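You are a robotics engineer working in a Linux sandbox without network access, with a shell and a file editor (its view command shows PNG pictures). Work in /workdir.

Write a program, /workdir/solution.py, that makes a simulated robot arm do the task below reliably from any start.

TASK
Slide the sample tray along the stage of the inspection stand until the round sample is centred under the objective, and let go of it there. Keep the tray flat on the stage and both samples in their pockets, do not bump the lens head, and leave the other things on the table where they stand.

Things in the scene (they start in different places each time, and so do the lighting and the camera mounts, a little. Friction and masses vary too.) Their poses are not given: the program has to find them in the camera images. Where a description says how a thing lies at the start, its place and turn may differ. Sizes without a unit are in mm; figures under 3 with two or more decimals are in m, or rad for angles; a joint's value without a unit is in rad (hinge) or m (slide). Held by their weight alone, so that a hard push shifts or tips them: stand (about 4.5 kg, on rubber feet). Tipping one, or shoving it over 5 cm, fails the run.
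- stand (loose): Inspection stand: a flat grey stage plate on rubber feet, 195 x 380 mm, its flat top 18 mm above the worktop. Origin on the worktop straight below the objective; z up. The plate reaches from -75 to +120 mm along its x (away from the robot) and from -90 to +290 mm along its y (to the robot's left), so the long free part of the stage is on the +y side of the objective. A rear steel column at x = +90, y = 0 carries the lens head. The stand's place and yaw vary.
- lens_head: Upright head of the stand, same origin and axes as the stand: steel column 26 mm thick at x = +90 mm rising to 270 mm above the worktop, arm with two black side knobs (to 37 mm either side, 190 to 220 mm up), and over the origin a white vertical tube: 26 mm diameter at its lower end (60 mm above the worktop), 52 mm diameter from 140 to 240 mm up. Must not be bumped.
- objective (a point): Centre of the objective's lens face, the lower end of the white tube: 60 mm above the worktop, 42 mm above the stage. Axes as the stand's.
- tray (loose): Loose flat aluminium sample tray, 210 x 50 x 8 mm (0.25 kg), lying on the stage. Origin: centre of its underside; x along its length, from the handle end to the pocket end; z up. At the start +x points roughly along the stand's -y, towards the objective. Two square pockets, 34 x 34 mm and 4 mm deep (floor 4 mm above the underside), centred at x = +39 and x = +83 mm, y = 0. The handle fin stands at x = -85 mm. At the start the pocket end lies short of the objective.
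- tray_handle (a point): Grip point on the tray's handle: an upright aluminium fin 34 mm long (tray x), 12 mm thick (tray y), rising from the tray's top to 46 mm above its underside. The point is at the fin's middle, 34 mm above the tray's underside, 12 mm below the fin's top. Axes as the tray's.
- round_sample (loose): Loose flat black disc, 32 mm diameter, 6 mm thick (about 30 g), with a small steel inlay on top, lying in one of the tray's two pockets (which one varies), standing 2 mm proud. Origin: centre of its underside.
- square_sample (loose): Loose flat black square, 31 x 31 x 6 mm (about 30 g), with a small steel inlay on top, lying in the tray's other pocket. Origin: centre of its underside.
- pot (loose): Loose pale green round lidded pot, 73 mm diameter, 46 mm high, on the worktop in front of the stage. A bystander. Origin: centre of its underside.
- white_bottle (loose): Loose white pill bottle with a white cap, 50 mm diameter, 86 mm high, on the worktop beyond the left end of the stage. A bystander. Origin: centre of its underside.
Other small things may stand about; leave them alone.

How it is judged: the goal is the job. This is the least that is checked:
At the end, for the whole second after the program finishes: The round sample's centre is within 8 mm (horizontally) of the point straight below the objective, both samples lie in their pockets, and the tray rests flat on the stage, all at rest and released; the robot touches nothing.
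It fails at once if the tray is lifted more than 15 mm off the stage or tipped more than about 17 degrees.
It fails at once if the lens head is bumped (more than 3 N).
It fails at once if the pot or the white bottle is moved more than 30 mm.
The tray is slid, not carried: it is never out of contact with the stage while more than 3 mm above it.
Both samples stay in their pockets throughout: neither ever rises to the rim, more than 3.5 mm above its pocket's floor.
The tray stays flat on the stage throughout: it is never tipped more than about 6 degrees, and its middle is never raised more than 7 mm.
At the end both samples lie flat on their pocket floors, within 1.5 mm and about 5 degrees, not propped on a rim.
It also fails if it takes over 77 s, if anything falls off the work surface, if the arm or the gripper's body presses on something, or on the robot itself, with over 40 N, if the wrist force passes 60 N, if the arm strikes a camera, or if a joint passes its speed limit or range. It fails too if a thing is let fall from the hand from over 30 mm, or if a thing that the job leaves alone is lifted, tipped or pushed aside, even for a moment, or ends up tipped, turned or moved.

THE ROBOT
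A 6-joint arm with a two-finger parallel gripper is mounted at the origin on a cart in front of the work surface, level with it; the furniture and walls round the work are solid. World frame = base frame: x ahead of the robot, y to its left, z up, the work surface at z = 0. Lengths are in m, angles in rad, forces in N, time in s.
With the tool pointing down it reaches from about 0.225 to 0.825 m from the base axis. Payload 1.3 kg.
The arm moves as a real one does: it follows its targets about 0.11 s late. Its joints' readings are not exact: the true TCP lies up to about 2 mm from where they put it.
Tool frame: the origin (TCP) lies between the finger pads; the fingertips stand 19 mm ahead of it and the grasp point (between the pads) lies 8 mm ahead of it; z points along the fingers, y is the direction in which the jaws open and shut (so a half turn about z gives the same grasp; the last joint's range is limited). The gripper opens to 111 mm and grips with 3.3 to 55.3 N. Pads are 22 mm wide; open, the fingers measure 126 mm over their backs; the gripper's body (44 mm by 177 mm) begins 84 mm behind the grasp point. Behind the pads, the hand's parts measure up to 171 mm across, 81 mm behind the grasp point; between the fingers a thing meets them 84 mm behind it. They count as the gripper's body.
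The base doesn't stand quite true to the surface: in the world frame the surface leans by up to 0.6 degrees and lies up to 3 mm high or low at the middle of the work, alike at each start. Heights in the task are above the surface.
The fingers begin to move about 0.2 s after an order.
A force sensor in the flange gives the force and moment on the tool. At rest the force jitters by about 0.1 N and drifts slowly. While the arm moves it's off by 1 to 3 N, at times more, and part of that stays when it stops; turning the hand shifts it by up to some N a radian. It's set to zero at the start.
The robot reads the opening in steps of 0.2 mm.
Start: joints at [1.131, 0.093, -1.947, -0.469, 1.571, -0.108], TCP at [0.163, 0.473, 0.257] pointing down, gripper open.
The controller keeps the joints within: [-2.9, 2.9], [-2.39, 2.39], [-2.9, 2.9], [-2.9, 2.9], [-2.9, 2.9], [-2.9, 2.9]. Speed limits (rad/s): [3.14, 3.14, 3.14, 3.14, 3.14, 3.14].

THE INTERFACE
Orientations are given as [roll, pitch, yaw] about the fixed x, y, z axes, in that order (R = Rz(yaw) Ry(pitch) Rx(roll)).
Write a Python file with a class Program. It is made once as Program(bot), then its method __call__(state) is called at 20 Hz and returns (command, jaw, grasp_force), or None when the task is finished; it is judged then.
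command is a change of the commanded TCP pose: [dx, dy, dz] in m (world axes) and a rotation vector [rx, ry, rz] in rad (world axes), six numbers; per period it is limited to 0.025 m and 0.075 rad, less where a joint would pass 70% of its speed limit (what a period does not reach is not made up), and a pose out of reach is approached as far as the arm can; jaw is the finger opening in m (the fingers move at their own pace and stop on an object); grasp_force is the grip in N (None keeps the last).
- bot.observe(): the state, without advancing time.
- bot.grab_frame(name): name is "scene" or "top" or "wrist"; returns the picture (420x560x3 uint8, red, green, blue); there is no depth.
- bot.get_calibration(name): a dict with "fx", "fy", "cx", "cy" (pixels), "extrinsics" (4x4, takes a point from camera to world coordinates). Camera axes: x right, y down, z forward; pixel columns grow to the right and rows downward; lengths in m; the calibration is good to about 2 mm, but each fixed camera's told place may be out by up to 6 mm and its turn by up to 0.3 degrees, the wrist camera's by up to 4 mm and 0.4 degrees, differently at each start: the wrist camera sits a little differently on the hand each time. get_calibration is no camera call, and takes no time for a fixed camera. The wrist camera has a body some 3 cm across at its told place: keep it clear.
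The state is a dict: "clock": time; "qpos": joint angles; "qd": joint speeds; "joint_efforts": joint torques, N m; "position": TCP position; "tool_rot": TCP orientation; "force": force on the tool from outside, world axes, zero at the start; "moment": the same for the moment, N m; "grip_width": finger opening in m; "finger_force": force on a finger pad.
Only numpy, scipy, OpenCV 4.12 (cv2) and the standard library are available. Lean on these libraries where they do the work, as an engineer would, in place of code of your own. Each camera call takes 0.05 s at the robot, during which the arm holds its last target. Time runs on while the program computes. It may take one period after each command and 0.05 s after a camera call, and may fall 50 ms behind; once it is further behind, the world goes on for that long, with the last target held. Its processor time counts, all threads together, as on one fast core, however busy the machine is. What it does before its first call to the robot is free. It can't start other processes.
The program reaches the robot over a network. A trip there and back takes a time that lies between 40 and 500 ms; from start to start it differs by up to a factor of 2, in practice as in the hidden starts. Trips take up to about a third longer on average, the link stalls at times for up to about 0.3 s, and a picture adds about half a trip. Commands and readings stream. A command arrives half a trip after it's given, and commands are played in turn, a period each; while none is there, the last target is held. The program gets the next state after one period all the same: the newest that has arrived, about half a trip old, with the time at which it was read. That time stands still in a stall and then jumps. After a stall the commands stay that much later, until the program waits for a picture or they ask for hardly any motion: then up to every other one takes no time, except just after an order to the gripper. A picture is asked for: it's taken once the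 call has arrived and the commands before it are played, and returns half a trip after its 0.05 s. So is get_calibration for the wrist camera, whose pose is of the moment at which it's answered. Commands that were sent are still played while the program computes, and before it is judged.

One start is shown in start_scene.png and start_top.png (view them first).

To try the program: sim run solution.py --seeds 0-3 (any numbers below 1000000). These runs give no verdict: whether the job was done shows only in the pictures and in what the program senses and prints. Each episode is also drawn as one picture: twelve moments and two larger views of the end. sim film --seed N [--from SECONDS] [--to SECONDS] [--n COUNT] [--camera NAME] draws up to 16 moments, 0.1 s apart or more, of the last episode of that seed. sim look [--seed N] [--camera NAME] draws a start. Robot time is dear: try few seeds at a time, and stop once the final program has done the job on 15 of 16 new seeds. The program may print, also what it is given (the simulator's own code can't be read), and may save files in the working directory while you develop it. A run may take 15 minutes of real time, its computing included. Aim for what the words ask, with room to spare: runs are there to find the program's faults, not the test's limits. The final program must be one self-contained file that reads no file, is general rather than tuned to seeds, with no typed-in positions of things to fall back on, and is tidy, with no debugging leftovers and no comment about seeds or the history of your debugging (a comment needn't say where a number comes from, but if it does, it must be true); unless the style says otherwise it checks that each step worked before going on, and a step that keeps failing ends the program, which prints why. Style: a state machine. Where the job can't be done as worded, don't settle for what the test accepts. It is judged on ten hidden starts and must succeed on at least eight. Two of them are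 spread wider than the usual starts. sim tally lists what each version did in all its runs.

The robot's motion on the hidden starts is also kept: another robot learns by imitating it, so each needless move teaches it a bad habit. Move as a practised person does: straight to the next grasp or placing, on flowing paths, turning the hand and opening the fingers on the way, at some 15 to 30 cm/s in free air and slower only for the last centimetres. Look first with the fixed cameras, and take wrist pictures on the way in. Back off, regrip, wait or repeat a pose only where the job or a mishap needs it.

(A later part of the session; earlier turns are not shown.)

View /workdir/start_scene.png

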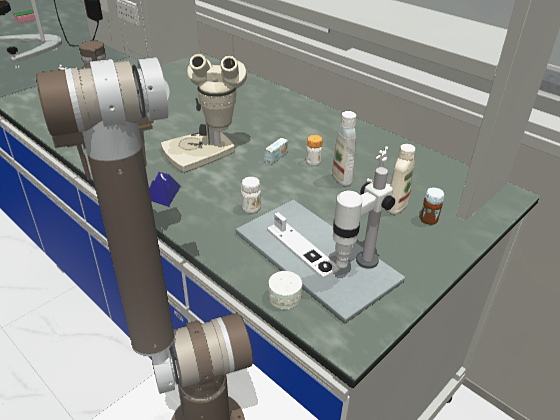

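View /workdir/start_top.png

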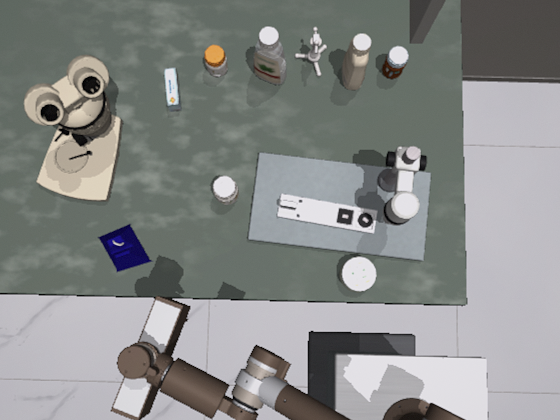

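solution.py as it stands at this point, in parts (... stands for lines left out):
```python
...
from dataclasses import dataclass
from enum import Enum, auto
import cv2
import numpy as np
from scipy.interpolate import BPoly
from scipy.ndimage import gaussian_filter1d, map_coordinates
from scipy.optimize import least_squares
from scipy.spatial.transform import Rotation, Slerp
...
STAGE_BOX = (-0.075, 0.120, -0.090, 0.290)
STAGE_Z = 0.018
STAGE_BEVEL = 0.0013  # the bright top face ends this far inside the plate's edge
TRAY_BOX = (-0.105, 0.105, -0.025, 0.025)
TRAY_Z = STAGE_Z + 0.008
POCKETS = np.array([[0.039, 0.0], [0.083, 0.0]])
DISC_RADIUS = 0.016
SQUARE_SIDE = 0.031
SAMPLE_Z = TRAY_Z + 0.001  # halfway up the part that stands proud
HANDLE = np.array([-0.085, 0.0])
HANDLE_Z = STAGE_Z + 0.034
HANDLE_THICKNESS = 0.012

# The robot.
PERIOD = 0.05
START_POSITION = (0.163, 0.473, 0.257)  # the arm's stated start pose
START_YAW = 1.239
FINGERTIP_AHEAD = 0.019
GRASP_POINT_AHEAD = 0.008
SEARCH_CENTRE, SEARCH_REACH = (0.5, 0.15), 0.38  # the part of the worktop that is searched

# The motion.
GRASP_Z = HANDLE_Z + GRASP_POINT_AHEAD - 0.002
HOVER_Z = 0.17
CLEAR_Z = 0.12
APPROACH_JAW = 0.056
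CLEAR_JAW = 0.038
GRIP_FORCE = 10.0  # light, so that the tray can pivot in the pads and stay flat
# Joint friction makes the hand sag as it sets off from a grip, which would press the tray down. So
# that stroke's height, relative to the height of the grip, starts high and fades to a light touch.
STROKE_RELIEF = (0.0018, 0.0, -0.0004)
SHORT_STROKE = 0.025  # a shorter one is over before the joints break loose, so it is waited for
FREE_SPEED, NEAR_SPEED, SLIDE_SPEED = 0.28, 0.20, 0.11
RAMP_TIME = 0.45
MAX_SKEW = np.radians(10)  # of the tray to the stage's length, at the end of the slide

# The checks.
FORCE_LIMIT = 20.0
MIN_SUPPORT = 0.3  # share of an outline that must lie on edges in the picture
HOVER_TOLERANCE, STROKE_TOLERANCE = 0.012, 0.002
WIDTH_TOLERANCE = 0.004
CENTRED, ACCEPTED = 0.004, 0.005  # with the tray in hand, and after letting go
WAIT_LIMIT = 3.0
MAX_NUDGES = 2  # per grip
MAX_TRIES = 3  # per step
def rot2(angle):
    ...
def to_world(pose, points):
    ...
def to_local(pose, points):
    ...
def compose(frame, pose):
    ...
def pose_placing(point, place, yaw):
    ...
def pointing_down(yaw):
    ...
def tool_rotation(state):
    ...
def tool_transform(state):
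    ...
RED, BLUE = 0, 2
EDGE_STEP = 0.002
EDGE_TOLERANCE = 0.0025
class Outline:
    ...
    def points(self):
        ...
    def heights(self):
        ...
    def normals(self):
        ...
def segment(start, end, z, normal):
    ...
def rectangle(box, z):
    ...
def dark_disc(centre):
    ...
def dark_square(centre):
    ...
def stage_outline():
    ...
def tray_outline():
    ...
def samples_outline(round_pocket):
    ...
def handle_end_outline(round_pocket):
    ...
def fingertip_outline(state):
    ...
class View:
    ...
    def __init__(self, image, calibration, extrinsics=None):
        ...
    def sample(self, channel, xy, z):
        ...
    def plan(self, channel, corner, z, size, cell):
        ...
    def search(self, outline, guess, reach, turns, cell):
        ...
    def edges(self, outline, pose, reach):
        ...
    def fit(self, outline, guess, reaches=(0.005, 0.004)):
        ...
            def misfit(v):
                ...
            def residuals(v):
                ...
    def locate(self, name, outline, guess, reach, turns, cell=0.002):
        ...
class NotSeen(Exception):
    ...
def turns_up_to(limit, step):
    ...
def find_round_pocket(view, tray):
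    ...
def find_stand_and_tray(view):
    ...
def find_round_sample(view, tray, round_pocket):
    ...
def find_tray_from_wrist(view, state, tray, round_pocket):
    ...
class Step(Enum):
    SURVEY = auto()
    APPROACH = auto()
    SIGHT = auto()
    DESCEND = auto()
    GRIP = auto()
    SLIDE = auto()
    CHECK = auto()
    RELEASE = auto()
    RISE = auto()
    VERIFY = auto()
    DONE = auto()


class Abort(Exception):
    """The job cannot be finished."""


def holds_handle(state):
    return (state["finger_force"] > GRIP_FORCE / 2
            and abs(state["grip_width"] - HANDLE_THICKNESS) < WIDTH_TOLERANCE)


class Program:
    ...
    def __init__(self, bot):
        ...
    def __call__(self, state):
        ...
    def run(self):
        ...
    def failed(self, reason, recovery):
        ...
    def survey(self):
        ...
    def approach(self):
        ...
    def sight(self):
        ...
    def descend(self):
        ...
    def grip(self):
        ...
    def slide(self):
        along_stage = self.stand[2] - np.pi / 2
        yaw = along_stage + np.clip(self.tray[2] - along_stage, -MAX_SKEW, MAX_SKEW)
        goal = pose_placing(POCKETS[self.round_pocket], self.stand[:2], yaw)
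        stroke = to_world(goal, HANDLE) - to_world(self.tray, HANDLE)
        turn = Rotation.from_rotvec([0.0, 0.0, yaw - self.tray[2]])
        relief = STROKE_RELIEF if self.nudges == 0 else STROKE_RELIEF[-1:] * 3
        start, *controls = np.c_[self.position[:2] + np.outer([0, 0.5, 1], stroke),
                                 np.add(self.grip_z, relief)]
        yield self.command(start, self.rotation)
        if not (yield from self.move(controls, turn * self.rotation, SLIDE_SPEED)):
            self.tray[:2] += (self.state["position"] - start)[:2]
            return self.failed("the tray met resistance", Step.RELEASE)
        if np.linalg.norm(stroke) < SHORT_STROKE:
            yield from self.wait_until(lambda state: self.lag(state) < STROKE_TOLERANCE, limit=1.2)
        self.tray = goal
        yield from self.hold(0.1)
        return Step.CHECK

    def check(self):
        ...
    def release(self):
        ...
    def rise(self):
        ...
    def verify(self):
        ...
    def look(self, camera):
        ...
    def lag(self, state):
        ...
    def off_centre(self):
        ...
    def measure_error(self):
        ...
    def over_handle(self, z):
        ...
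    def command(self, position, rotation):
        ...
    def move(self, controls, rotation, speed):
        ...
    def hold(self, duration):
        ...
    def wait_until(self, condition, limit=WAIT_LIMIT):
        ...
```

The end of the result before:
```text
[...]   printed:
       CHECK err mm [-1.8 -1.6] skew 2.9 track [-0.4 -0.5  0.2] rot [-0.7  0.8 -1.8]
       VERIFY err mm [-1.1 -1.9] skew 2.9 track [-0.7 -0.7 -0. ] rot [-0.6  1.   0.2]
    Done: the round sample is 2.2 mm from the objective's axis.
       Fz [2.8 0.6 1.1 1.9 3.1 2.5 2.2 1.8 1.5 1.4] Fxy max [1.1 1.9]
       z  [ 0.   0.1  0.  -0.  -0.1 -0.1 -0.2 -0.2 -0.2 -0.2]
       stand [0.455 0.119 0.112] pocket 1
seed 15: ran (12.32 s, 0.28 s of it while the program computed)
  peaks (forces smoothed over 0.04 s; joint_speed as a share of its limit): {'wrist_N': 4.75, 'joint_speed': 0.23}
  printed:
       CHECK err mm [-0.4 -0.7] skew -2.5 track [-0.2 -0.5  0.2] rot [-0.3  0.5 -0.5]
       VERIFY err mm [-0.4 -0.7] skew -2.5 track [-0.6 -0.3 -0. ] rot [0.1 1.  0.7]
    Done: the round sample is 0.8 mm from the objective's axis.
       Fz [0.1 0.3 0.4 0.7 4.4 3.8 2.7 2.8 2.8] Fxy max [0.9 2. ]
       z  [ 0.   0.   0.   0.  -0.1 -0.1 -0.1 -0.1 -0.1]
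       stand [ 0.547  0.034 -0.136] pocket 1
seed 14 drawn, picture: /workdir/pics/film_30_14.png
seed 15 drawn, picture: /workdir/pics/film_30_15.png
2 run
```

```bash
cd /workdir; cat > t4.py <<'E'
from solution import *
import pickle,glob
np.set_printoptions(precision=1,suppress=True,linewidth=200)
rng=np.random.default_rng(0); seen=set(); O=[]; bad=n=0; worst=0
for f in sorted(glob.glob('old/r*')+glob.glob('data/r*')):
    d=pickle.load(open(f,'rb')); cal=d['cal']['top']; key=cal['extrinsics'][0,3]
    if key in seen: continue
    seen.add(key); im=d['pics'][0][2]; v=View(im,cal); s,t=find_stand_and_tray(v); k=find_round_pocket(v,t)
    a=np.linspace(0,2*np.pi,60,endpoint=False); r=np.c_[np.cos(a),np.sin(a)]
    cap=Outline(np.c_[0.025*r,np.full(60,0.24),r],RED); p=v.locate('cap',cap,s,0.012,[0.],0.001)
    # lens tip in the scene camera, using the program's own aim point
    vs=View(d['pics'][1][2],d['cal']['scene']); aim=find_round_sample(vs,t,k)-(to_world(t,POCKETS[k])-s[:2])
    q=np.c_[aim+0.013*r,np.full(60,0.06),np.ones(60)]@vs.projection.T; uv=(q[:,:2]/q[:,2:]+.5)*8-.5
    big=cv2.resize(d['pics'][1][2][...,::-1],None,fx=8,fy=8,interpolation=cv2.INTER_CUBIC)
    for u in uv[::2]: cv2.circle(big,tuple(np.round(u).astype(int)),1,(0,0,255),-1)
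    O.append(cv2.getRectSubPix(big,(240,240),tuple(uv.mean(0))))
    print('tube top minus plate origin, mm',1e3*(p[:2]-s[:2]))
    for i in range(3):
        ang=rng.uniform(-.45,.45); sh=rng.uniform(-.12,.12,2); T=np.eye(4); T[:2,:2]=rot2(ang); T[:2,3]=s[:2]+sh-rot2(ang)@s[:2]
        im2=np.clip(im*rng.uniform(.5,1.25)*rng.uniform(.9,1.1,3)+rng.normal(0,3,im.shape),0,255).astype(np.uint8)
        v2=View(im2,cal,T@cal['extrinsics']); n+=1
        try:
            s2,t2=find_stand_and_tray(v2); e=np.linalg.norm(to_local(s2,t2[:2])-to_local(s,t[:2])); worst=max(worst,e)
            bad+= e>.002 or find_round_pocket(v2,t2)!=k
        except NotSeen as e: print(e); bad+=1
print(bad,'bad of',n,'worst mm',worst*1e3)
cv2.imwrite('m.png',np.vstack([np.hstack(O[:6]),np.hstack(O[6:12])]))
E
python3 t4.py
```

View /workdir/m.png

```text
tube top minus plate origin, mm [1.7 0.6]
tube top minus plate origin, mm [3.2 0.4]
tube top minus plate origin, mm [ 0.8 -0.1]
tube top minus plate origin, mm [-0.5  1. ]
tube top minus plate origin, mm [1.3 0.2]
tube top minus plate origin, mm [ 3.2 -0.7]
tube top minus plate origin, mm [2.2 0.8]
tube top minus plate origin, mm [ 2. -1.]
tube top minus plate origin, mm [1.1 0.9]
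tube top minus plate origin, mm [2.  1.8]
tube top minus plate origin, mm [2.2 0.3]
tube top minus plate origin, mm [-0.3  0.9]
tube top minus plate origin, mm [0.7 1.2]
tube top minus plate origin, mm [ 1.6 -0.2]
tube top minus plate origin, mm [ 1.8 -1. ]
0 bad of 45 worst mm 0.35438287335726265
```

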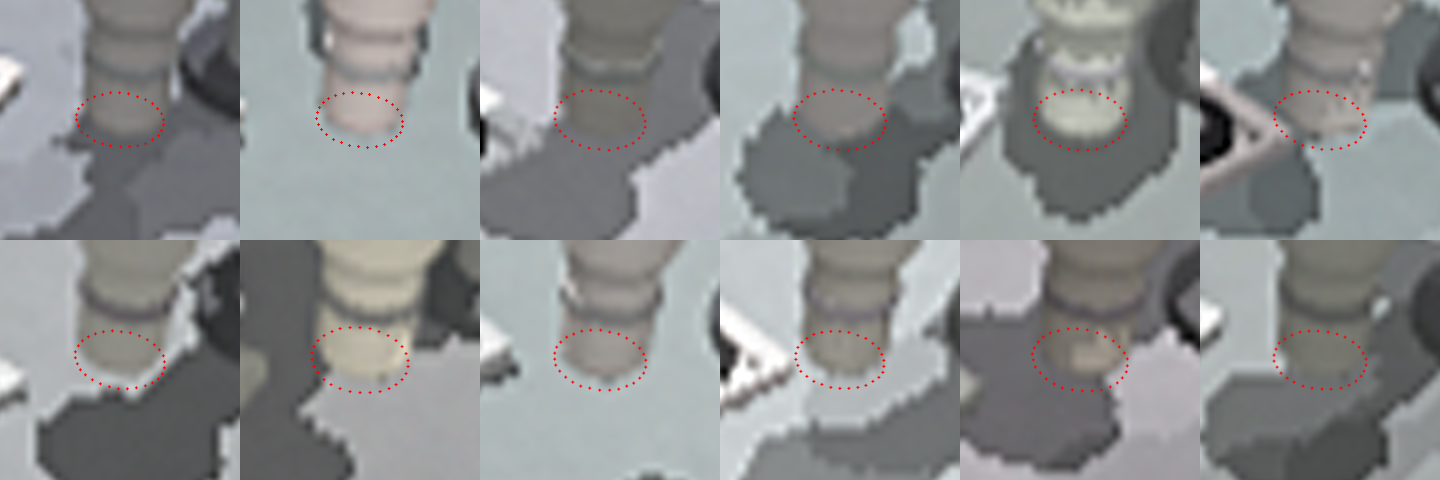

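```bash
cd /workdir; sim run solution.py --seeds 100-107
```

```text
seed 100: ran (11.56 s, 0.28 s of it while the program computed)
  peaks (forces smoothed over 0.04 s; joint_speed as a share of its limit): {'wrist_N': 4.21, 'joint_speed': 0.24}
  printed:
    Done: the round sample is 1.2 mm from the objective's axis.
seed 101: ran (12.65 s, 0.19 s of it while the program computed)
  peaks (forces smoothed over 0.04 s; joint_speed as a share of its limit): {'wrist_N': 4.73, 'joint_speed': 0.28}
  printed:
    Done: the round sample is 1.2 mm from the objective's axis.
seed 102: ran (12.57 s, 0.25 s of it while the program computed)
  peaks (forces smoothed over 0.04 s; joint_speed as a share of its limit): {'wrist_N': 4.75, 'joint_speed': 0.3}
  printed:
    Done: the round sample is 1.6 mm from the objective's axis.
seed 103: ran (12.06 s, 0.26 s of it while the program computed)
  peaks (forces smoothed over 0.04 s; joint_speed as a share of its limit): {'wrist_N': 4.22, 'joint_speed': 0.29}
  printed:
    Done: the round sample is 0.8 mm from the objective's axis.
seed 104: ran (13.38 s, 0.27 s of it while the program computed)
  peaks (forces smoothed over 0.04 s; joint_speed as a share of its limit): {'wrist_N': 4.4, 'joint_speed': 0.29}
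  printed:
    Done: the round sample is 2.8 mm from the objective's axis.
seed 105: ran (11.86 s, 0.27 s of it while the program computed)
  peaks (forces smoothed over 0.04 s; joint_speed as a share of its limit): {'wrist_N': 4.74, 'joint_speed': 0.25}
  printed:
    Done: the round sample is 1.5 mm from the objective's axis.
seed 106: ran (11.94 s, 0.25 s of it while the program computed)
  peaks (forces smoothed over 0.04 s; joint_speed as a share of its limit): {'wrist_N': 4.47, 'joint_speed': 0.32}
  printed:
    Done: the round sample is 2.4 mm from the objective's axis.
seed 107: ran (12.79 s, 0.28 s of it while the program computed)
  peaks (forces smoothed over 0.04 s; joint_speed as a share of its limit): {'wrist_N': 4.03, 'joint_speed': 0.31}
  printed:
    Done: the round sample is 1.3 mm from the objective's axis.
seed 100 drawn, picture: /workdir/pics/film_38_100.png
seed 101 drawn, picture: /workdir/pics/film_38_101.png
seed 102 drawn, picture: /workdir/pics/film_38_102.png
seed 103 drawn, picture: /workdir/pics/film_38_103.png
seed 104 drawn, picture: /workdir/pics/film_38_104.png
seed 105 drawn, picture: /workdir/pics/film_38_105.png
seed 106 drawn, picture: /workdir/pics/film_38_106.png
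seed 107 drawn, picture: /workdir/pics/film_38_107.png
8 run
```

```bash
cd /workdir; sim run solution.py --seeds 108-115; sim film --seed 104 --from 4 --to 13 --n 16 --camera wrist; python3 - <<'E'
import cv2,glob,numpy as np
F=sorted(glob.glob('pics/film_*_1[01][0-9].png'),key=lambda f:f[-7:]); 
O={}
for f in F:
    im=cv2.imread(f)
    if im.shape[:2]==(1125,1200): O.setdefault(f[-7:-4],im)
T=[]
for k,im in O.items():
    t=cv2.resize(im[760:1010,830:1170],None,fx=1.5,fy=1.5,interpolation=cv2.INTER_CUBIC); cv2.putText(t,k,(5,25),0,.8,(0,255,255),2); T.append(t)
cv2.imwrite('m.png',np.vstack([np.hstack(T[i:i+4]) for i in range(0,16,4)]))
E
```

View /workdir/m.png

View /workdir/pics/film_38_104.png

```text
seed 108: ran (11.02 s, 0.22 s of it while the program computed)
  peaks (forces smoothed over 0.04 s; joint_speed as a share of its limit): {'wrist_N': 3.82, 'joint_speed': 0.27}
  printed:
    Done: the round sample is 1.1 mm from the objective's axis.
seed 109: ran (11.67 s, 0.27 s of it while the program computed)
  peaks (forces smoothed over 0.04 s; joint_speed as a share of its limit): {'wrist_N': 3.6, 'joint_speed': 0.24}
  printed:
    Done: the round sample is 0.8 mm from the objective's axis.
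seed 110: ran (12.52 s, 0.23 s of it while the program computed)
  peaks (forces smoothed over 0.04 s; joint_speed as a share of its limit): {'wrist_N': 4.02, 'joint_speed': 0.27}
  printed:
    Done: the round sample is 1.8 mm from the objective's axis.
seed 111: ran (12.34 s, 0.19 s of it while the program computed)
  peaks (forces smoothed over 0.04 s; joint_speed as a share of its limit): {'wrist_N': 3.93, 'joint_speed': 0.31}
  printed:
    Done: the round sample is 0.9 mm from the objective's axis.
seed 112: ran (11.82 s, 0.25 s of it while the program computed)
  peaks (forces smoothed over 0.04 s; joint_speed as a share of its limit): {'wrist_N': 4.83, 'joint_speed': 0.22}
  printed:
    Done: the round sample is 1.1 mm from the objective's axis.
seed 113: ran (12.56 s, 0.23 s of it while the program computed)
  peaks (forces smoothed over 0.04 s; joint_speed as a share of its limit): {'wrist_N': 4.37, 'joint_speed': 0.23}
  printed:
    Done: the round sample is 0.9 mm from the objective's axis.
seed 114: ran (12.22 s, 0.26 s of it while the program computed)
  peaks (forces smoothed over 0.04 s; joint_speed as a share of its limit): {'wrist_N': 4.41, 'joint_speed': 0.27}
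  printed:
    Done: the round sample is 1.3 mm from the objective's axis.
seed 115: ran (12.64 s, 0.25 s of it while the program computed)
  peaks (forces smoothed over 0.04 s; joint_speed as a share of its limit): {'wrist_N': 3.9, 'joint_speed': 0.28}
  printed:
    Done: the round sample is 1.0 mm from the objective's axis.
seed 108 drawn, picture: /workdir/pics/film_46_108.png
seed 109 drawn, picture: /workdir/pics/film_46_109.png
seed 110 drawn, picture: /workdir/pics/film_46_110.png
seed 111 drawn, picture: /workdir/pics/film_46_111.png
seed 112 drawn, picture: /workdir/pics/film_46_112.png
seed 113 drawn, picture: /workdir/pics/film_46_113.png
seed 114 drawn, picture: /workdir/pics/film_46_114.png
seed 115 drawn, picture: /workdir/pics/film_46_115.png
8 run
picture: /workdir/pics/part_0_104.png
```

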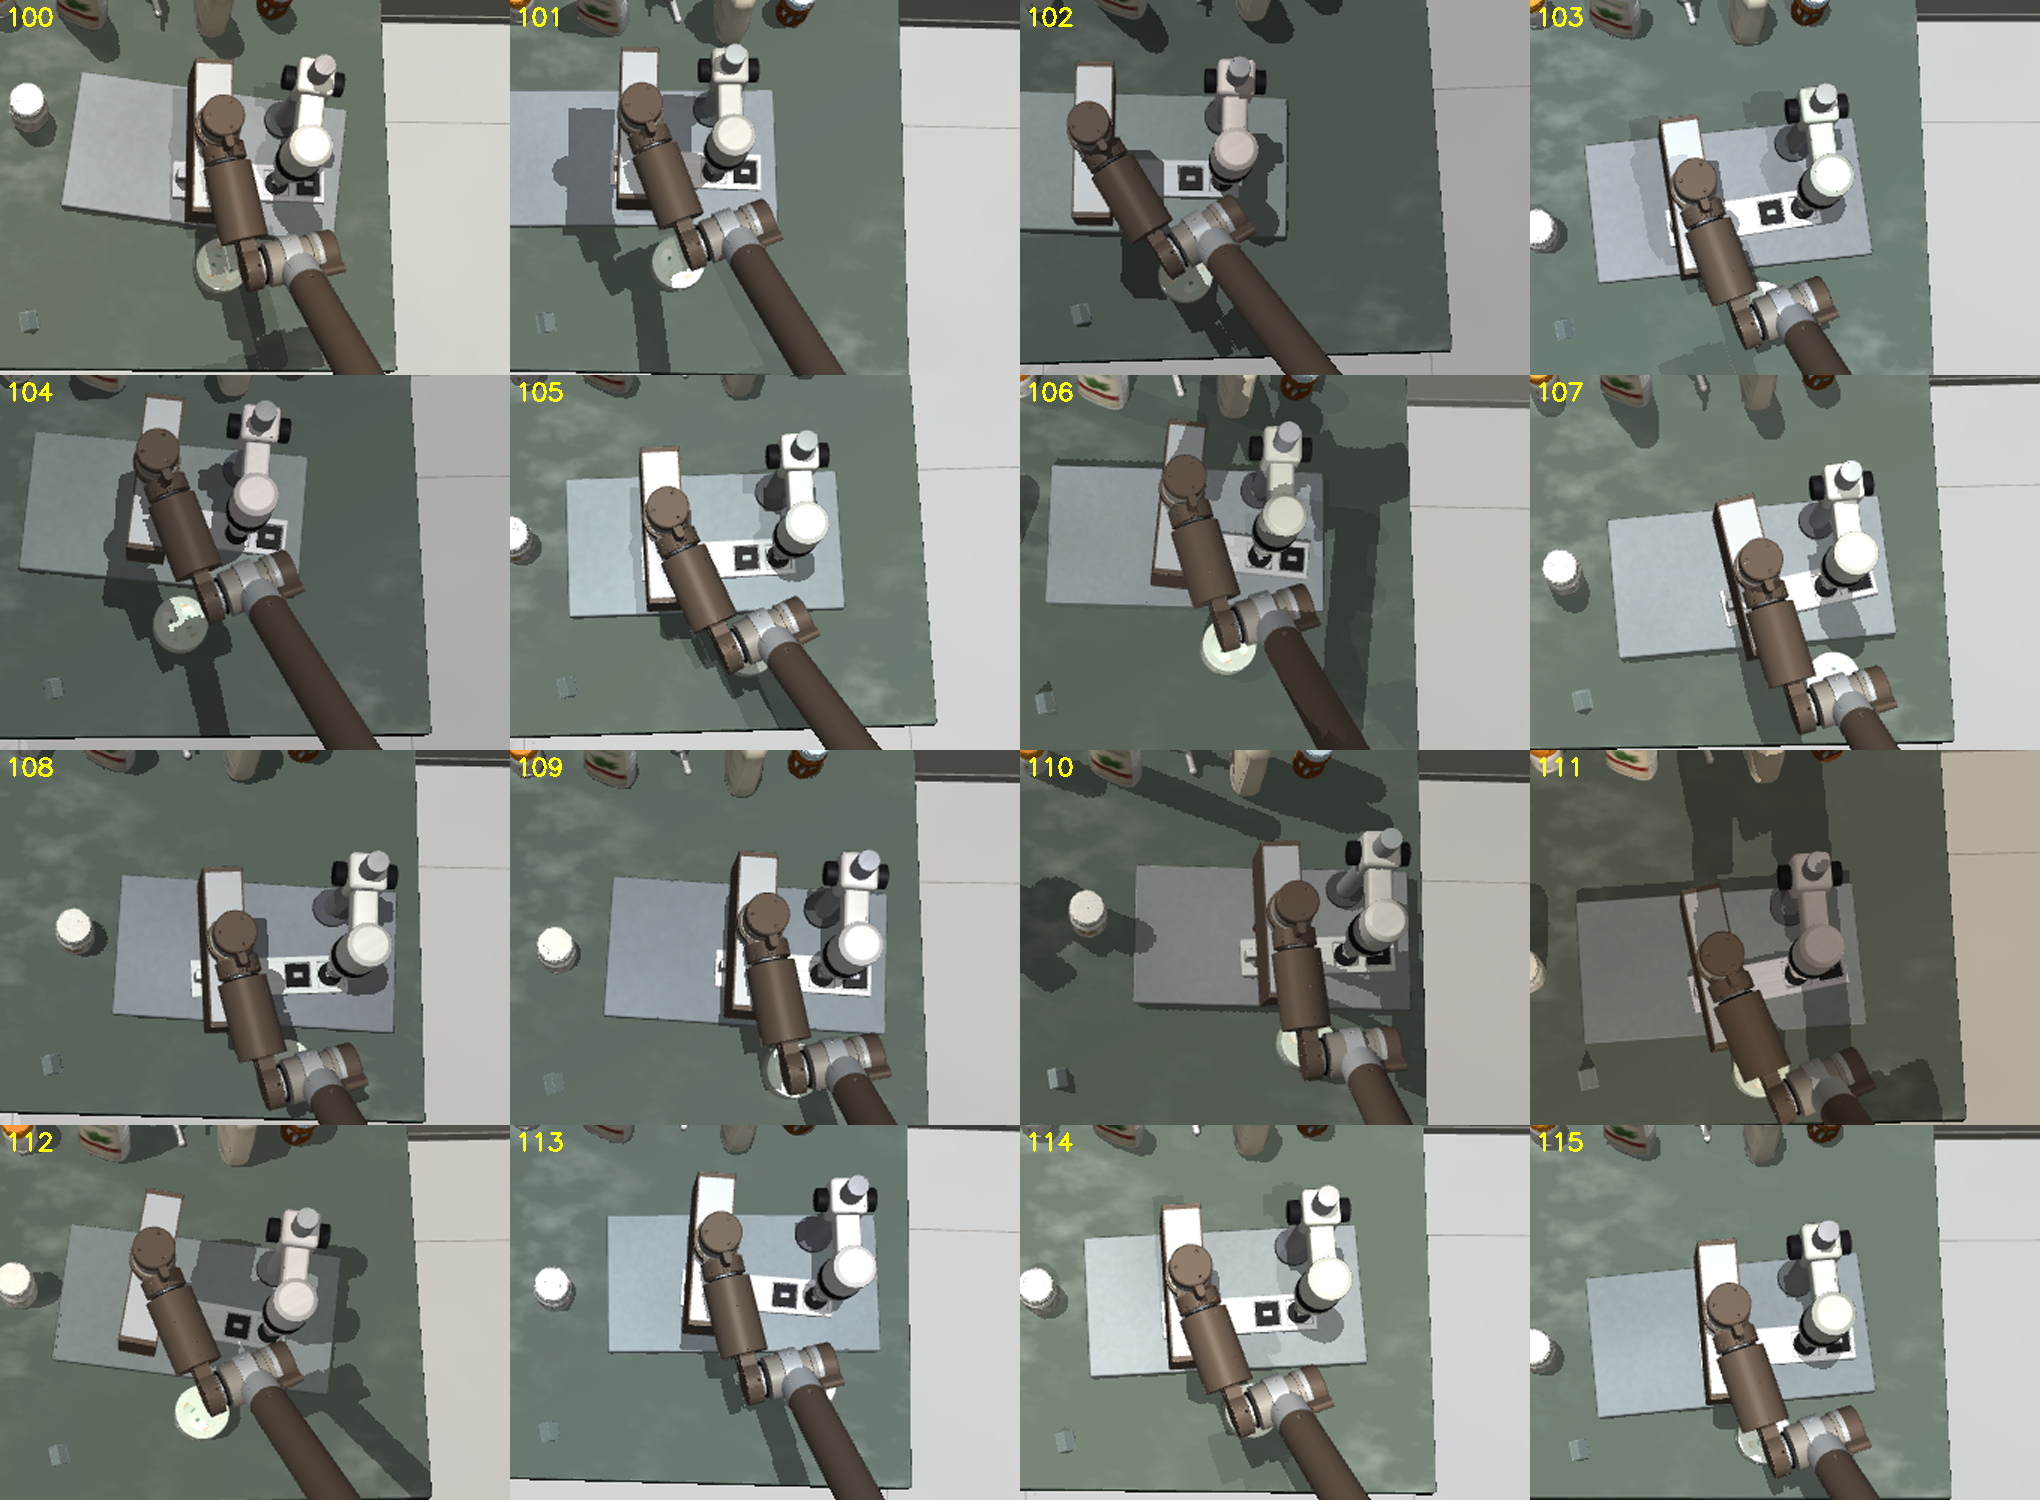

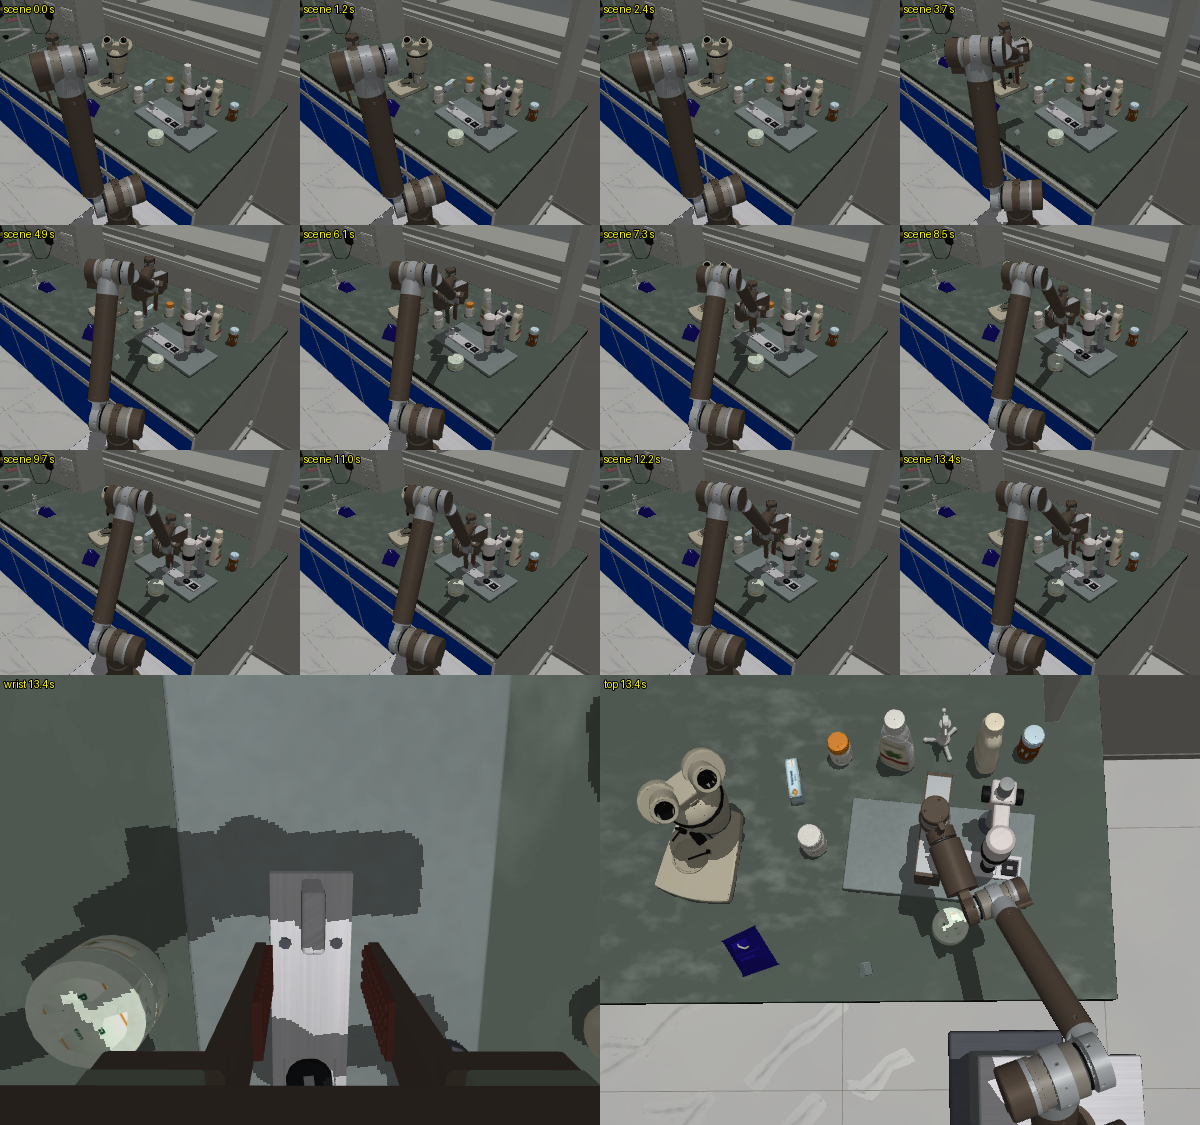

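```bash
cd /workdir; cat > t5.py <<'E'
from solution import *
import pickle,glob
O=[]
for f in sorted(glob.glob('data/r*'))[-3:]:
    d=pickle.load(open(f,'rb')); step,cam,im,st,pos,est=d['pics'][-1]; v=View(im,d['cal']['top']); v.channels=cv2.split(im)
    # top camera offset relative to the robot frame
    s0,_=find_stand_and_tray(View(d['pics'][0][2],d['cal']['top'])); off=s0[:2]-est[0][:2]
    fr=np.r_[st['position'][:2]+off,st['qpos'][0]]; c=0.0005
    P=np.dstack([v.plan(k,compose(fr,np.r_[-.25,-.2,0]),st['position'][2]+.2048,np.array([660,600]),c) for k in (2,1,0)]).copy()
    for x in range(0,660,100): cv2.line(P,(x,0),(x,600),(0,255,255),1); cv2.putText(P,str(x//2-250),(x+2,12),0,.45,(0,255,255))
    for y in range(0,600,100): cv2.line(P,(0,y),(660,y),(0,255,255),1); cv2.putText(P,str(y//2-200),(2,y+26),0,.45,(0,0,255))
    o=(to_local(fr,s0[:2])+[.25,.2])/c; cv2.circle(P,tuple(o.astype(int)),52,(0,0,255),2); O.append(P)
cv2.imwrite('m.png',np.hstack(O))
E
python3 t5.py
```

View /workdir/m.png

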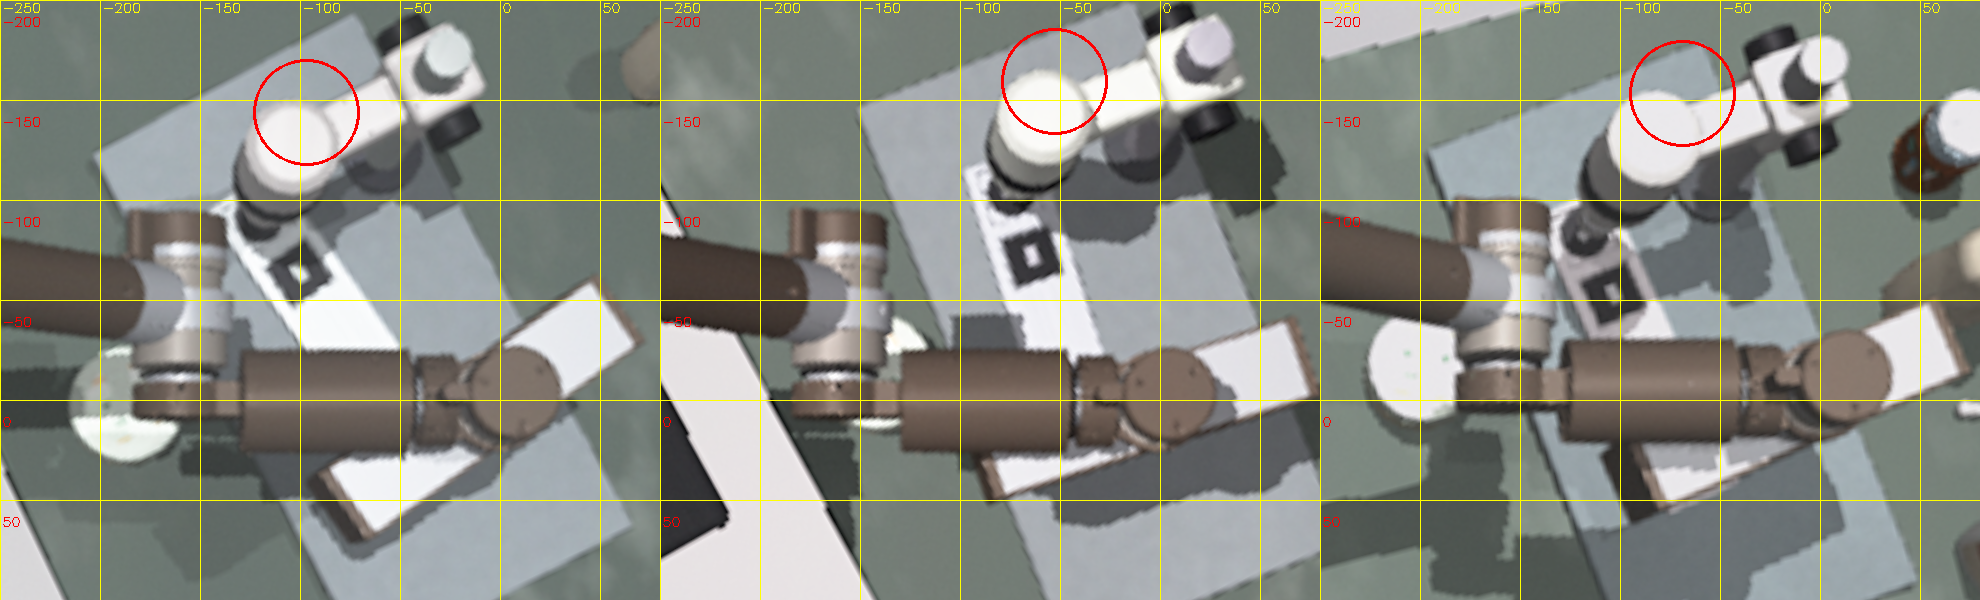

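```bash
cd /workdir; cat > t6.py <<'E'
import numpy as np
rng=np.random.default_rng(0);N=200000
for w in (1,1.5,2):
  for lim in (None,130,125):
    u=lambda:rng.uniform(-1,1,N)*w
    o=(.505+.055*u())+1j*(.07+.075*u()); sy=.15*u(); sk=np.radians(8)*u(); L=rng.choice([.124,.168],N); M=np.radians(10)
    along=sy-np.pi/2; yaw=along+sk
    if lim: yaw=np.maximum(yaw,np.angle(o-L*np.exp(1j*yaw))-np.radians(lim))
    yaw=along+np.clip(yaw-along,-M,M); turned=np.abs(yaw-along-sk)
    h=o-L*np.exp(1j*yaw); q=np.angle(h)-np.arcsin(.0537/abs(h)); r=(o-h)*np.exp(-1j*q)
    c=np.minimum(np.hypot(np.maximum(abs(r.real+.158)-.024,0),np.maximum(-r.imag-.095,0)),-r.imag-.025)-.026
    print(w,lim,'min %.0f  1%% %.0f  <10mm %.3f  turned>1deg %.2f max turn %.0f'%(c.min()*1e3,np.percentile(c,1)*1e3,(c<.01).mean(),(turned>.017).mean(),np.degrees(turned.max())))
E
python3 t6.py
```

```text
1 None min 12  1% 33  <10mm 0.000  turned>1deg 0.00 max turn 0
1 130 min 28  1% 33  <10mm 0.000  turned>1deg 0.01 max turn 7
1 125 min 39  1% 43  <10mm 0.000  turned>1deg 0.04 max turn 13
1.5 None min -16  1% 14  <10mm 0.007  turned>1deg 0.08 max turn 2
1.5 130 min 21  1% 28  <10mm 0.000  turned>1deg 0.13 max turn 18
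1.5 125 min 29  1% 39  <10mm 0.000  turned>1deg 0.20 max turn 22
2 None min -26  1% -3  <10mm 0.025  turned>1deg 0.31 max turn 6
2 130 min 5  1% 23  <10mm 0.000  turned>1deg 0.38 max turn 26
2 125 min 5  1% 32  <10mm 0.000  turned>1deg 0.44 max turn 26
```

```bash
cd /workdir; python3 - <<'E'
s=open('solution.py').read()
def sub(a,b,new):
    global s
    i=s.index(a); j=s.index(b,i); s=s[:i]+new+s[j:]
def rep(a,b):
    global s
    assert s.count(a)==1,a
    s=s.replace(a,b)
rep("GRASP_POINT_AHEAD - 0.002","GRASP_POINT_AHEAD")
rep("at the end of the slide\n","at the end of the slide\nMAX_INWARD = np.radians(130)  # of the tray to the arm's reach; more brings the wrist near the lens tube\n")
sub("        along_stage = self.stand","        stroke =","        goal = final_tray_pose(self.stand, self.tray, self.round_pocket)\n")
rep("yaw - self.tray[2]])","goal[2] - self.tray[2]])")
rep("def holds_handle",'''def final_tray_pose(stand, tray, round_pocket):
    """The sample under the objective; the tray is turned only if the stage or the wrist needs it."""
    x, y = to_world(pose_placing(POCKETS[round_pocket], stand[:2], tray[2]), HANDLE)
    yaw = max(tray[2], np.arctan2(y, x) - MAX_INWARD)
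    along_stage = stand[2] - np.pi / 2
    yaw = np.clip(yaw, along_stage - MAX_SKEW, along_stage + MAX_SKEW)
    return pose_placing(POCKETS[round_pocket], stand[:2], yaw)


def holds_handle''')
open('solution.py','w').write(s)
E
python3 mkdbg.py; cp dbg.py fa.py; echo 'MAX_INWARD=np.radians(117)' >> fa.py; sim run fa.py --seeds 13; sim run dbg.py --seeds 104
```

```text
seed 13: ran (11.62 s, 0.23 s of it while the program computed)
  peaks (forces smoothed over 0.04 s; joint_speed as a share of its limit): {'wrist_N': 5.4, 'joint_speed': 0.2}
  printed:
       CHECK err mm [-1.9  1.1] skew 6.1 track [-0.2  1.1  0.3] rot [  3.3   1.1 -13.1]
       VERIFY err mm [-1.8  1. ] skew 6.1 track [-0.9 -1.1 -0.4] rot [-1.4  1.9 -0.7]
    Done: the round sample is 2.0 mm from the objective's axis.
       Fz [1.1 0.9 0.9 3.5 3.6 3.8 4.3 5.1 5.1 5.3] Fxy max [1.6 2. ]
       z  [ 0.   0.   0.   0.  -0.  -0.  -0.1 -0.1 -0.1 -0.1]
       stand [ 0.471  0.115 -0.073] pocket 1
seed 13 drawn, picture: /workdir/pics/film_47_13.png
1 run
seed 104: ran (14.16 s, 0.23 s of it while the program computed)
  peaks (forces smoothed over 0.04 s; joint_speed as a share of its limit): {'wrist_N': 4.47, 'joint_speed': 0.3}
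  printed:
       CHECK err mm [3.2 0.5] skew -1.6 track [-0.3 -0.5  0.2] rot [-1.1  0.4  0.1]
       VERIFY err mm [3.1 0.4] skew -1.6 track [-0.6 -0.5  0. ] rot [-0.3  1.   0.5]
    Done: the round sample is 3.2 mm from the objective's axis.
       Fz [2.7 1.6 1.3 1.8 2.9 4.8 4.4 2.4 2.9 1.1 0.8 0.9] Fxy max [1.  2.2]
       z  [ 0.   0.   0.  -0.  -0.1 -0.1 -0.2 -0.2 -0.2 -0.2 -0.2 -0.2]
       stand [ 0.53   0.127 -0.11 ] pocket 0
seed 104 drawn, picture: /workdir/pics/film_48_104.png
1 run
```

```bash
cd /workdir; sim run solution.py --seeds 200-207 | grep -v drawn; sim run solution.py --seeds 208-215 | grep -v drawn; python3 - <<'E'
import cv2,glob,numpy as np
T=[]
for f in sorted(glob.glob('pics/film_*_2[01][0-9].png'),key=lambda f:f[-7:]):
    im=cv2.imread(f); t=cv2.resize(im[740:1000,790:1150],None,fx=1.4,fy=1.4,interpolation=cv2.INTER_CUBIC); cv2.putText(t,f[-7:-4],(5,25),0,.8,(0,255,255),2); T.append(t)
cv2.imwrite('m.png',np.vstack([np.hstack(T[i:i+4]) for i in range(0,16,4)]))
E
sim tally; awk 'length>110' solution.py; grep -n -i -e seed -e debug -e "open(" solution.py
```

View /workdir/m.png

```text
seed 200: ran (13.28 s, 0.18 s of it while the program computed)
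  peaks (forces smoothed over 0.04 s; joint_speed as a share of its limit): {'wrist_N': 4.47, 'joint_speed': 0.22}
  printed:
    Done: the round sample is 1.1 mm from the objective's axis.
seed 201: ran (13.27 s, 0.28 s of it while the program computed)
  peaks (forces smoothed over 0.04 s; joint_speed as a share of its limit): {'wrist_N': 5.47, 'joint_speed': 0.25}
  printed:
    Done: the round sample is 1.8 mm from the objective's axis.
seed 202: ran (13.42 s, 0.28 s of it while the program computed)
  peaks (forces smoothed over 0.04 s; joint_speed as a share of its limit): {'wrist_N': 4.21, 'joint_speed': 0.28}
  printed:
    Done: the round sample is 1.3 mm from the objective's axis.
seed 203: ran (11.37 s, 0.28 s of it while the program computed)
  peaks (forces smoothed over 0.04 s; joint_speed as a share of its limit): {'wrist_N': 4.61, 'joint_speed': 0.22}
  printed:
    Done: the round sample is 0.6 mm from the objective's axis.
seed 204: ran (11.43 s, 0.32 s of it while the program computed)
  peaks (forces smoothed over 0.04 s; joint_speed as a share of its limit): {'wrist_N': 4.79, 'joint_speed': 0.25}
  printed:
    Done: the round sample is 0.5 mm from the objective's axis.
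seed 205: ran (13.01 s, 0.23 s of it while the program computed)
  peaks (forces smoothed over 0.04 s; joint_speed as a share of its limit): {'wrist_N': 5.18, 'joint_speed': 0.22}
  printed:
    Done: the round sample is 1.7 mm from the objective's axis.
seed 206: ran (11.07 s, 0.21 s of it while the program computed)
  peaks (forces smoothed over 0.04 s; joint_speed as a share of its limit): {'wrist_N': 4.64, 'joint_speed': 0.25}
  printed:
    Done: the round sample is 0.2 mm from the objective's axis.
seed 207: ran (11.52 s, 0.23 s of it while the program computed)
  peaks (forces smoothed over 0.04 s; joint_speed as a share of its limit): {'wrist_N': 4.84, 'joint_speed': 0.22}
  printed:
    Done: the round sample is 0.4 mm from the objective's axis.
8 run
seed 208: ran (11.3 s, 0.32 s of it while the program computed)
  peaks (forces smoothed over 0.04 s; joint_speed as a share of its limit): {'wrist_N': 4.07, 'joint_speed': 0.29}
  printed:
    Done: the round sample is 2.3 mm from the objective's axis.
seed 209: ran (11.7 s, 0.38 s of it while the program computed)
  peaks (forces smoothed over 0.04 s; joint_speed as a share of its limit): {'wrist_N': 4.66, 'joint_speed': 0.22}
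  printed:
    Done: the round sample is 0.8 mm from the objective's axis.
seed 210: ran (12.13 s, 0.34 s of it while the program computed)
  peaks (forces smoothed over 0.04 s; joint_speed as a share of its limit): {'wrist_N': 3.21, 'joint_speed': 0.27}
  printed:
    Done: the round sample is 1.8 mm from the objective's axis.
seed 211: ran (11.57 s, 0.22 s of it while the program computed)
  peaks (forces smoothed over 0.04 s; joint_speed as a share of its limit): {'wrist_N': 4.32, 'joint_speed': 0.27}
  printed:
    Done: the round sample is 0.9 mm from the objective's axis.
seed 212: ran (13.04 s, 0.39 s of it while the program computed)
  peaks (forces smoothed over 0.04 s; joint_speed as a share of its limit): {'wrist_N': 3.59, 'joint_speed': 0.3}
  printed:
    Done: the round sample is 2.3 mm from the objective's axis.
seed 213: ran (12.31 s, 0.36 s of it while the program computed)
  peaks (forces smoothed over 0.04 s; joint_speed as a share of its limit): {'wrist_N': 4.71, 'joint_speed': 0.21}
  printed:
    Done: the round sample is 0.7 mm from the objective's axis.
seed 214: ran (12.78 s, 0.25 s of it while the program computed)
  peaks (forces smoothed over 0.04 s; joint_speed as a share of its limit): {'wrist_N': 4.37, 'joint_speed': 0.24}
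  printed:
    Done: the round sample is 1.5 mm from the objective's axis.
seed 215: ran (13.22 s, 0.28 s of it while the program computed)
  peaks (forces smoothed over 0.04 s; joint_speed as a share of its limit): {'wrist_N': 4.38, 'joint_speed': 0.28}
  printed:
    Done: the round sample is 2.1 mm from the objective's axis.
8 run
versions 1-7: 17 runs
version 8, dbg.py: 5 runs, on seeds 6-10; peak wrist force 5 N, highest fall 0 mm, largest shift of a thing to be left alone 0 mm
version 9, fa.py: 1 runs, on seeds 9; peak wrist force 5 N, highest fall 0 mm, largest shift of a thing to be left alone 0 mm
version 10, fb.py: 1 runs, on seeds 11; peak wrist force 6 N, highest fall 0 mm, largest shift of a thing to be left alone 0 mm
version 11, fb.py: 1 runs, on seeds 11; peak wrist force 6 N, highest fall 0 mm, largest shift of a thing to be left alone 0 mm
version 12, fa.py: 1 runs, on seeds 12; peak wrist force 5 N, highest fall 0 mm, largest shift of a thing to be left alone 0 mm
version 13, fa.py: 1 runs, on seeds 12; peak wrist force 5 N, highest fall 0 mm, largest shift of a thing to be left alone 0 mm
version 14, fb.py: 1 runs, on seeds 13; peak wrist force 7 N, highest fall 0 mm, largest shift of a thing to be left alone 0 mm
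version 15, dbg.py: 2 runs, on seeds 14-15; peak wrist force 5 N, highest fall 0 mm, largest shift of a thing to be left alone 0 mm
version 16, solution.py: 16 runs, on seeds 100-115; peak wrist force 5 N, highest fall 0 mm, largest shift of a thing to be left alone 0 mm
version 17, fa.py: 1 runs, on seeds 13; peak wrist force 5 N, highest fall 0 mm, largest shift of a thing to be left alone 0 mm
version 18, dbg.py: 1 runs, on seeds 104; peak wrist force 4 N, highest fall 0 mm, largest shift of a thing to be left alone 0 mm
version 19, solution.py as it stands: 16 runs, on seeds 200-215; peak wrist force 6 N, highest fall 0 mm, largest shift of a thing to be left alone 0 mm
```

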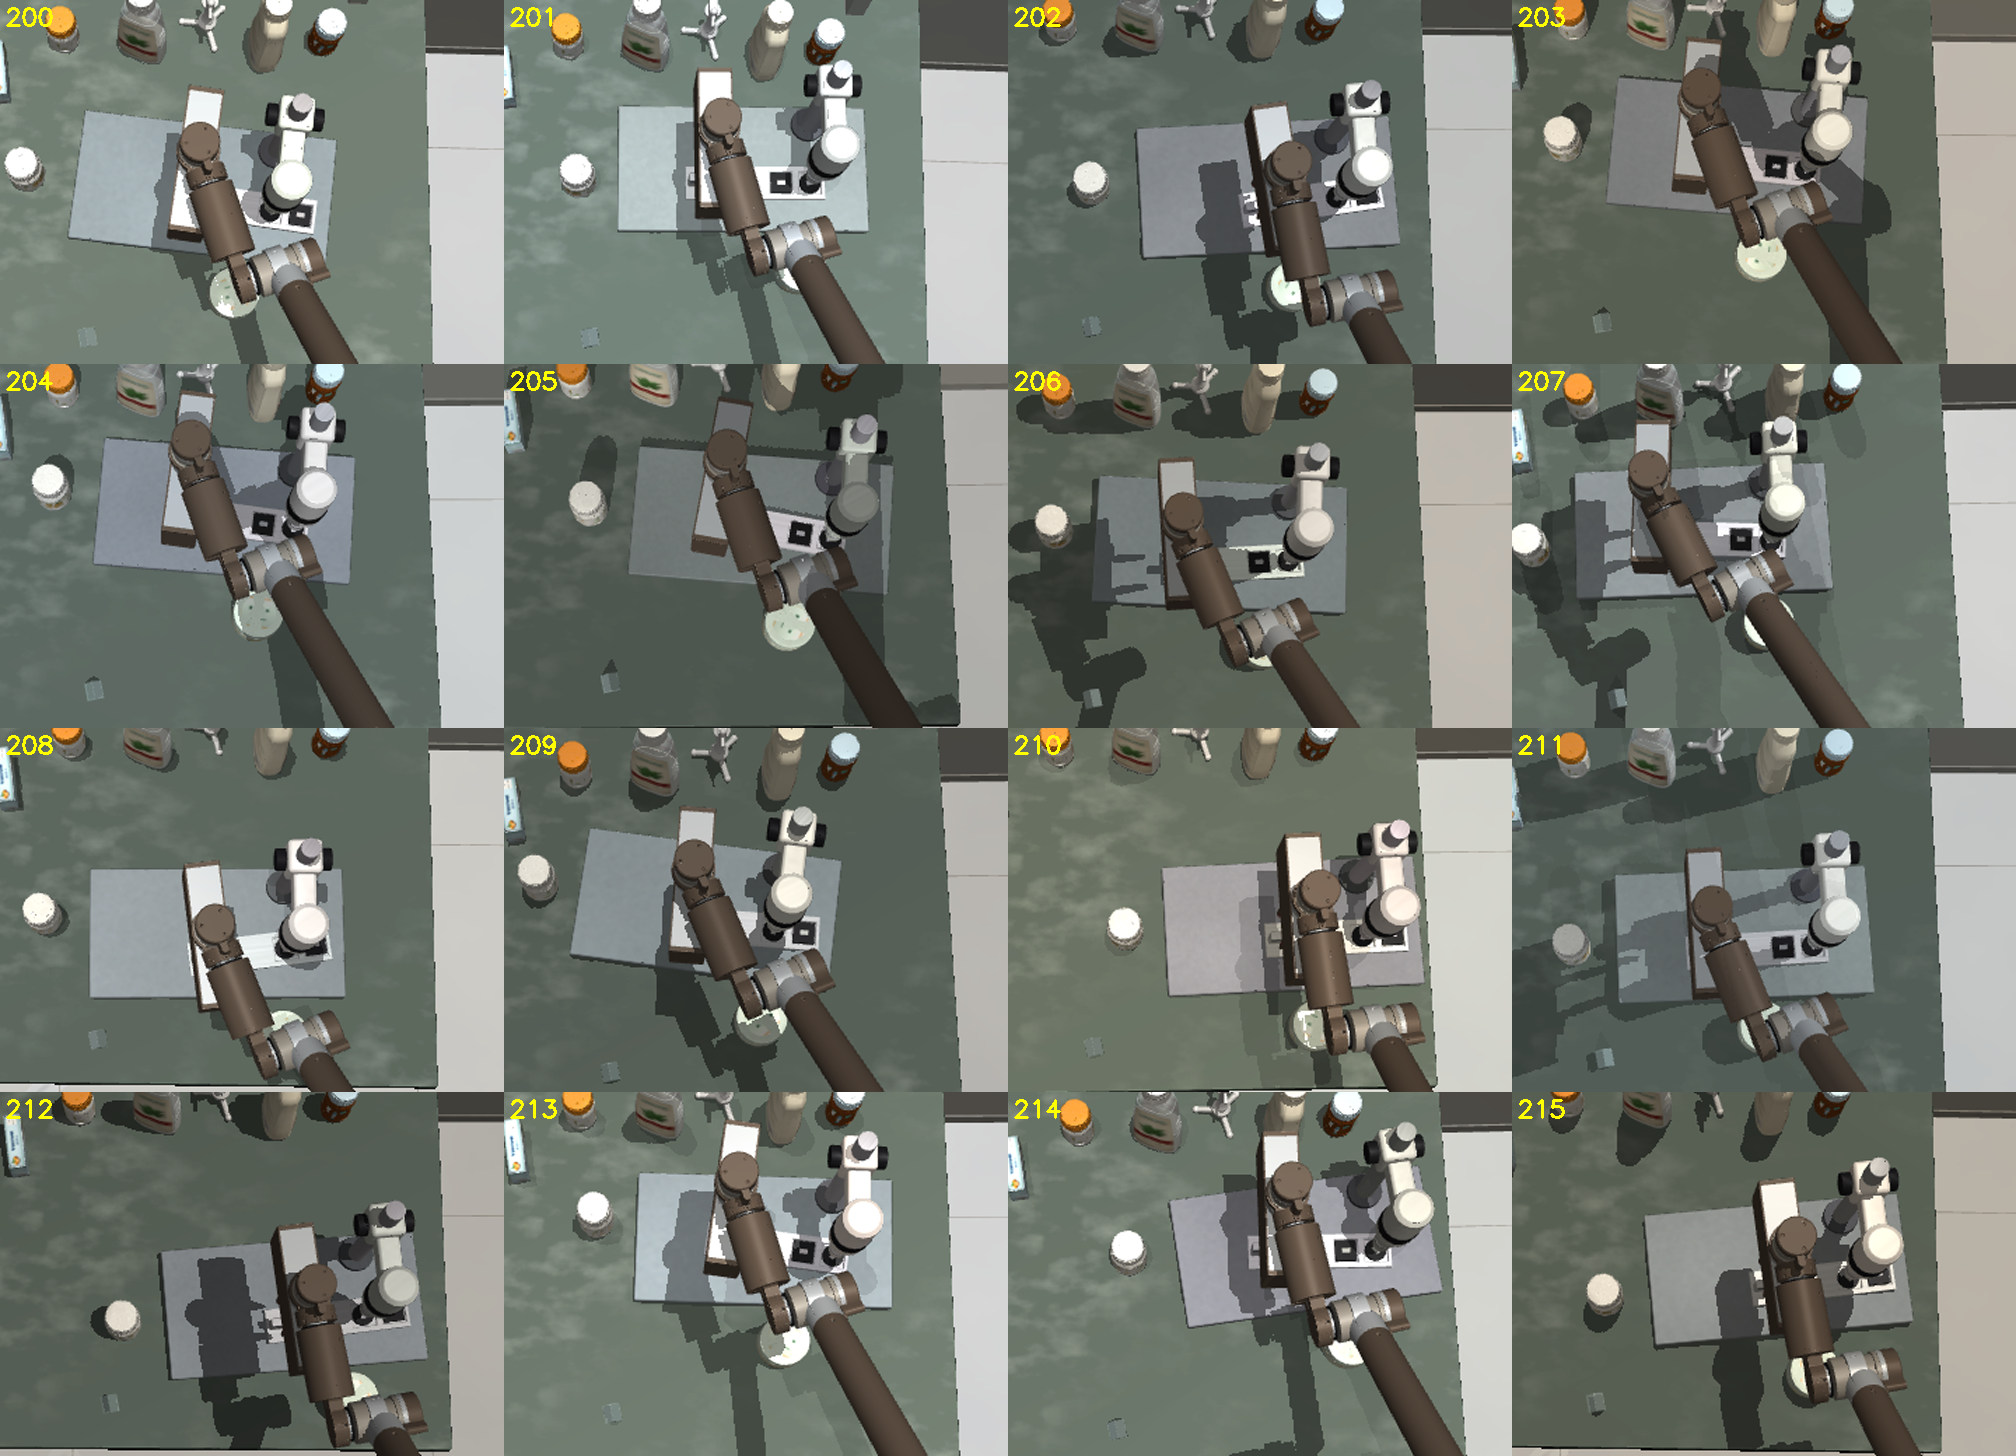

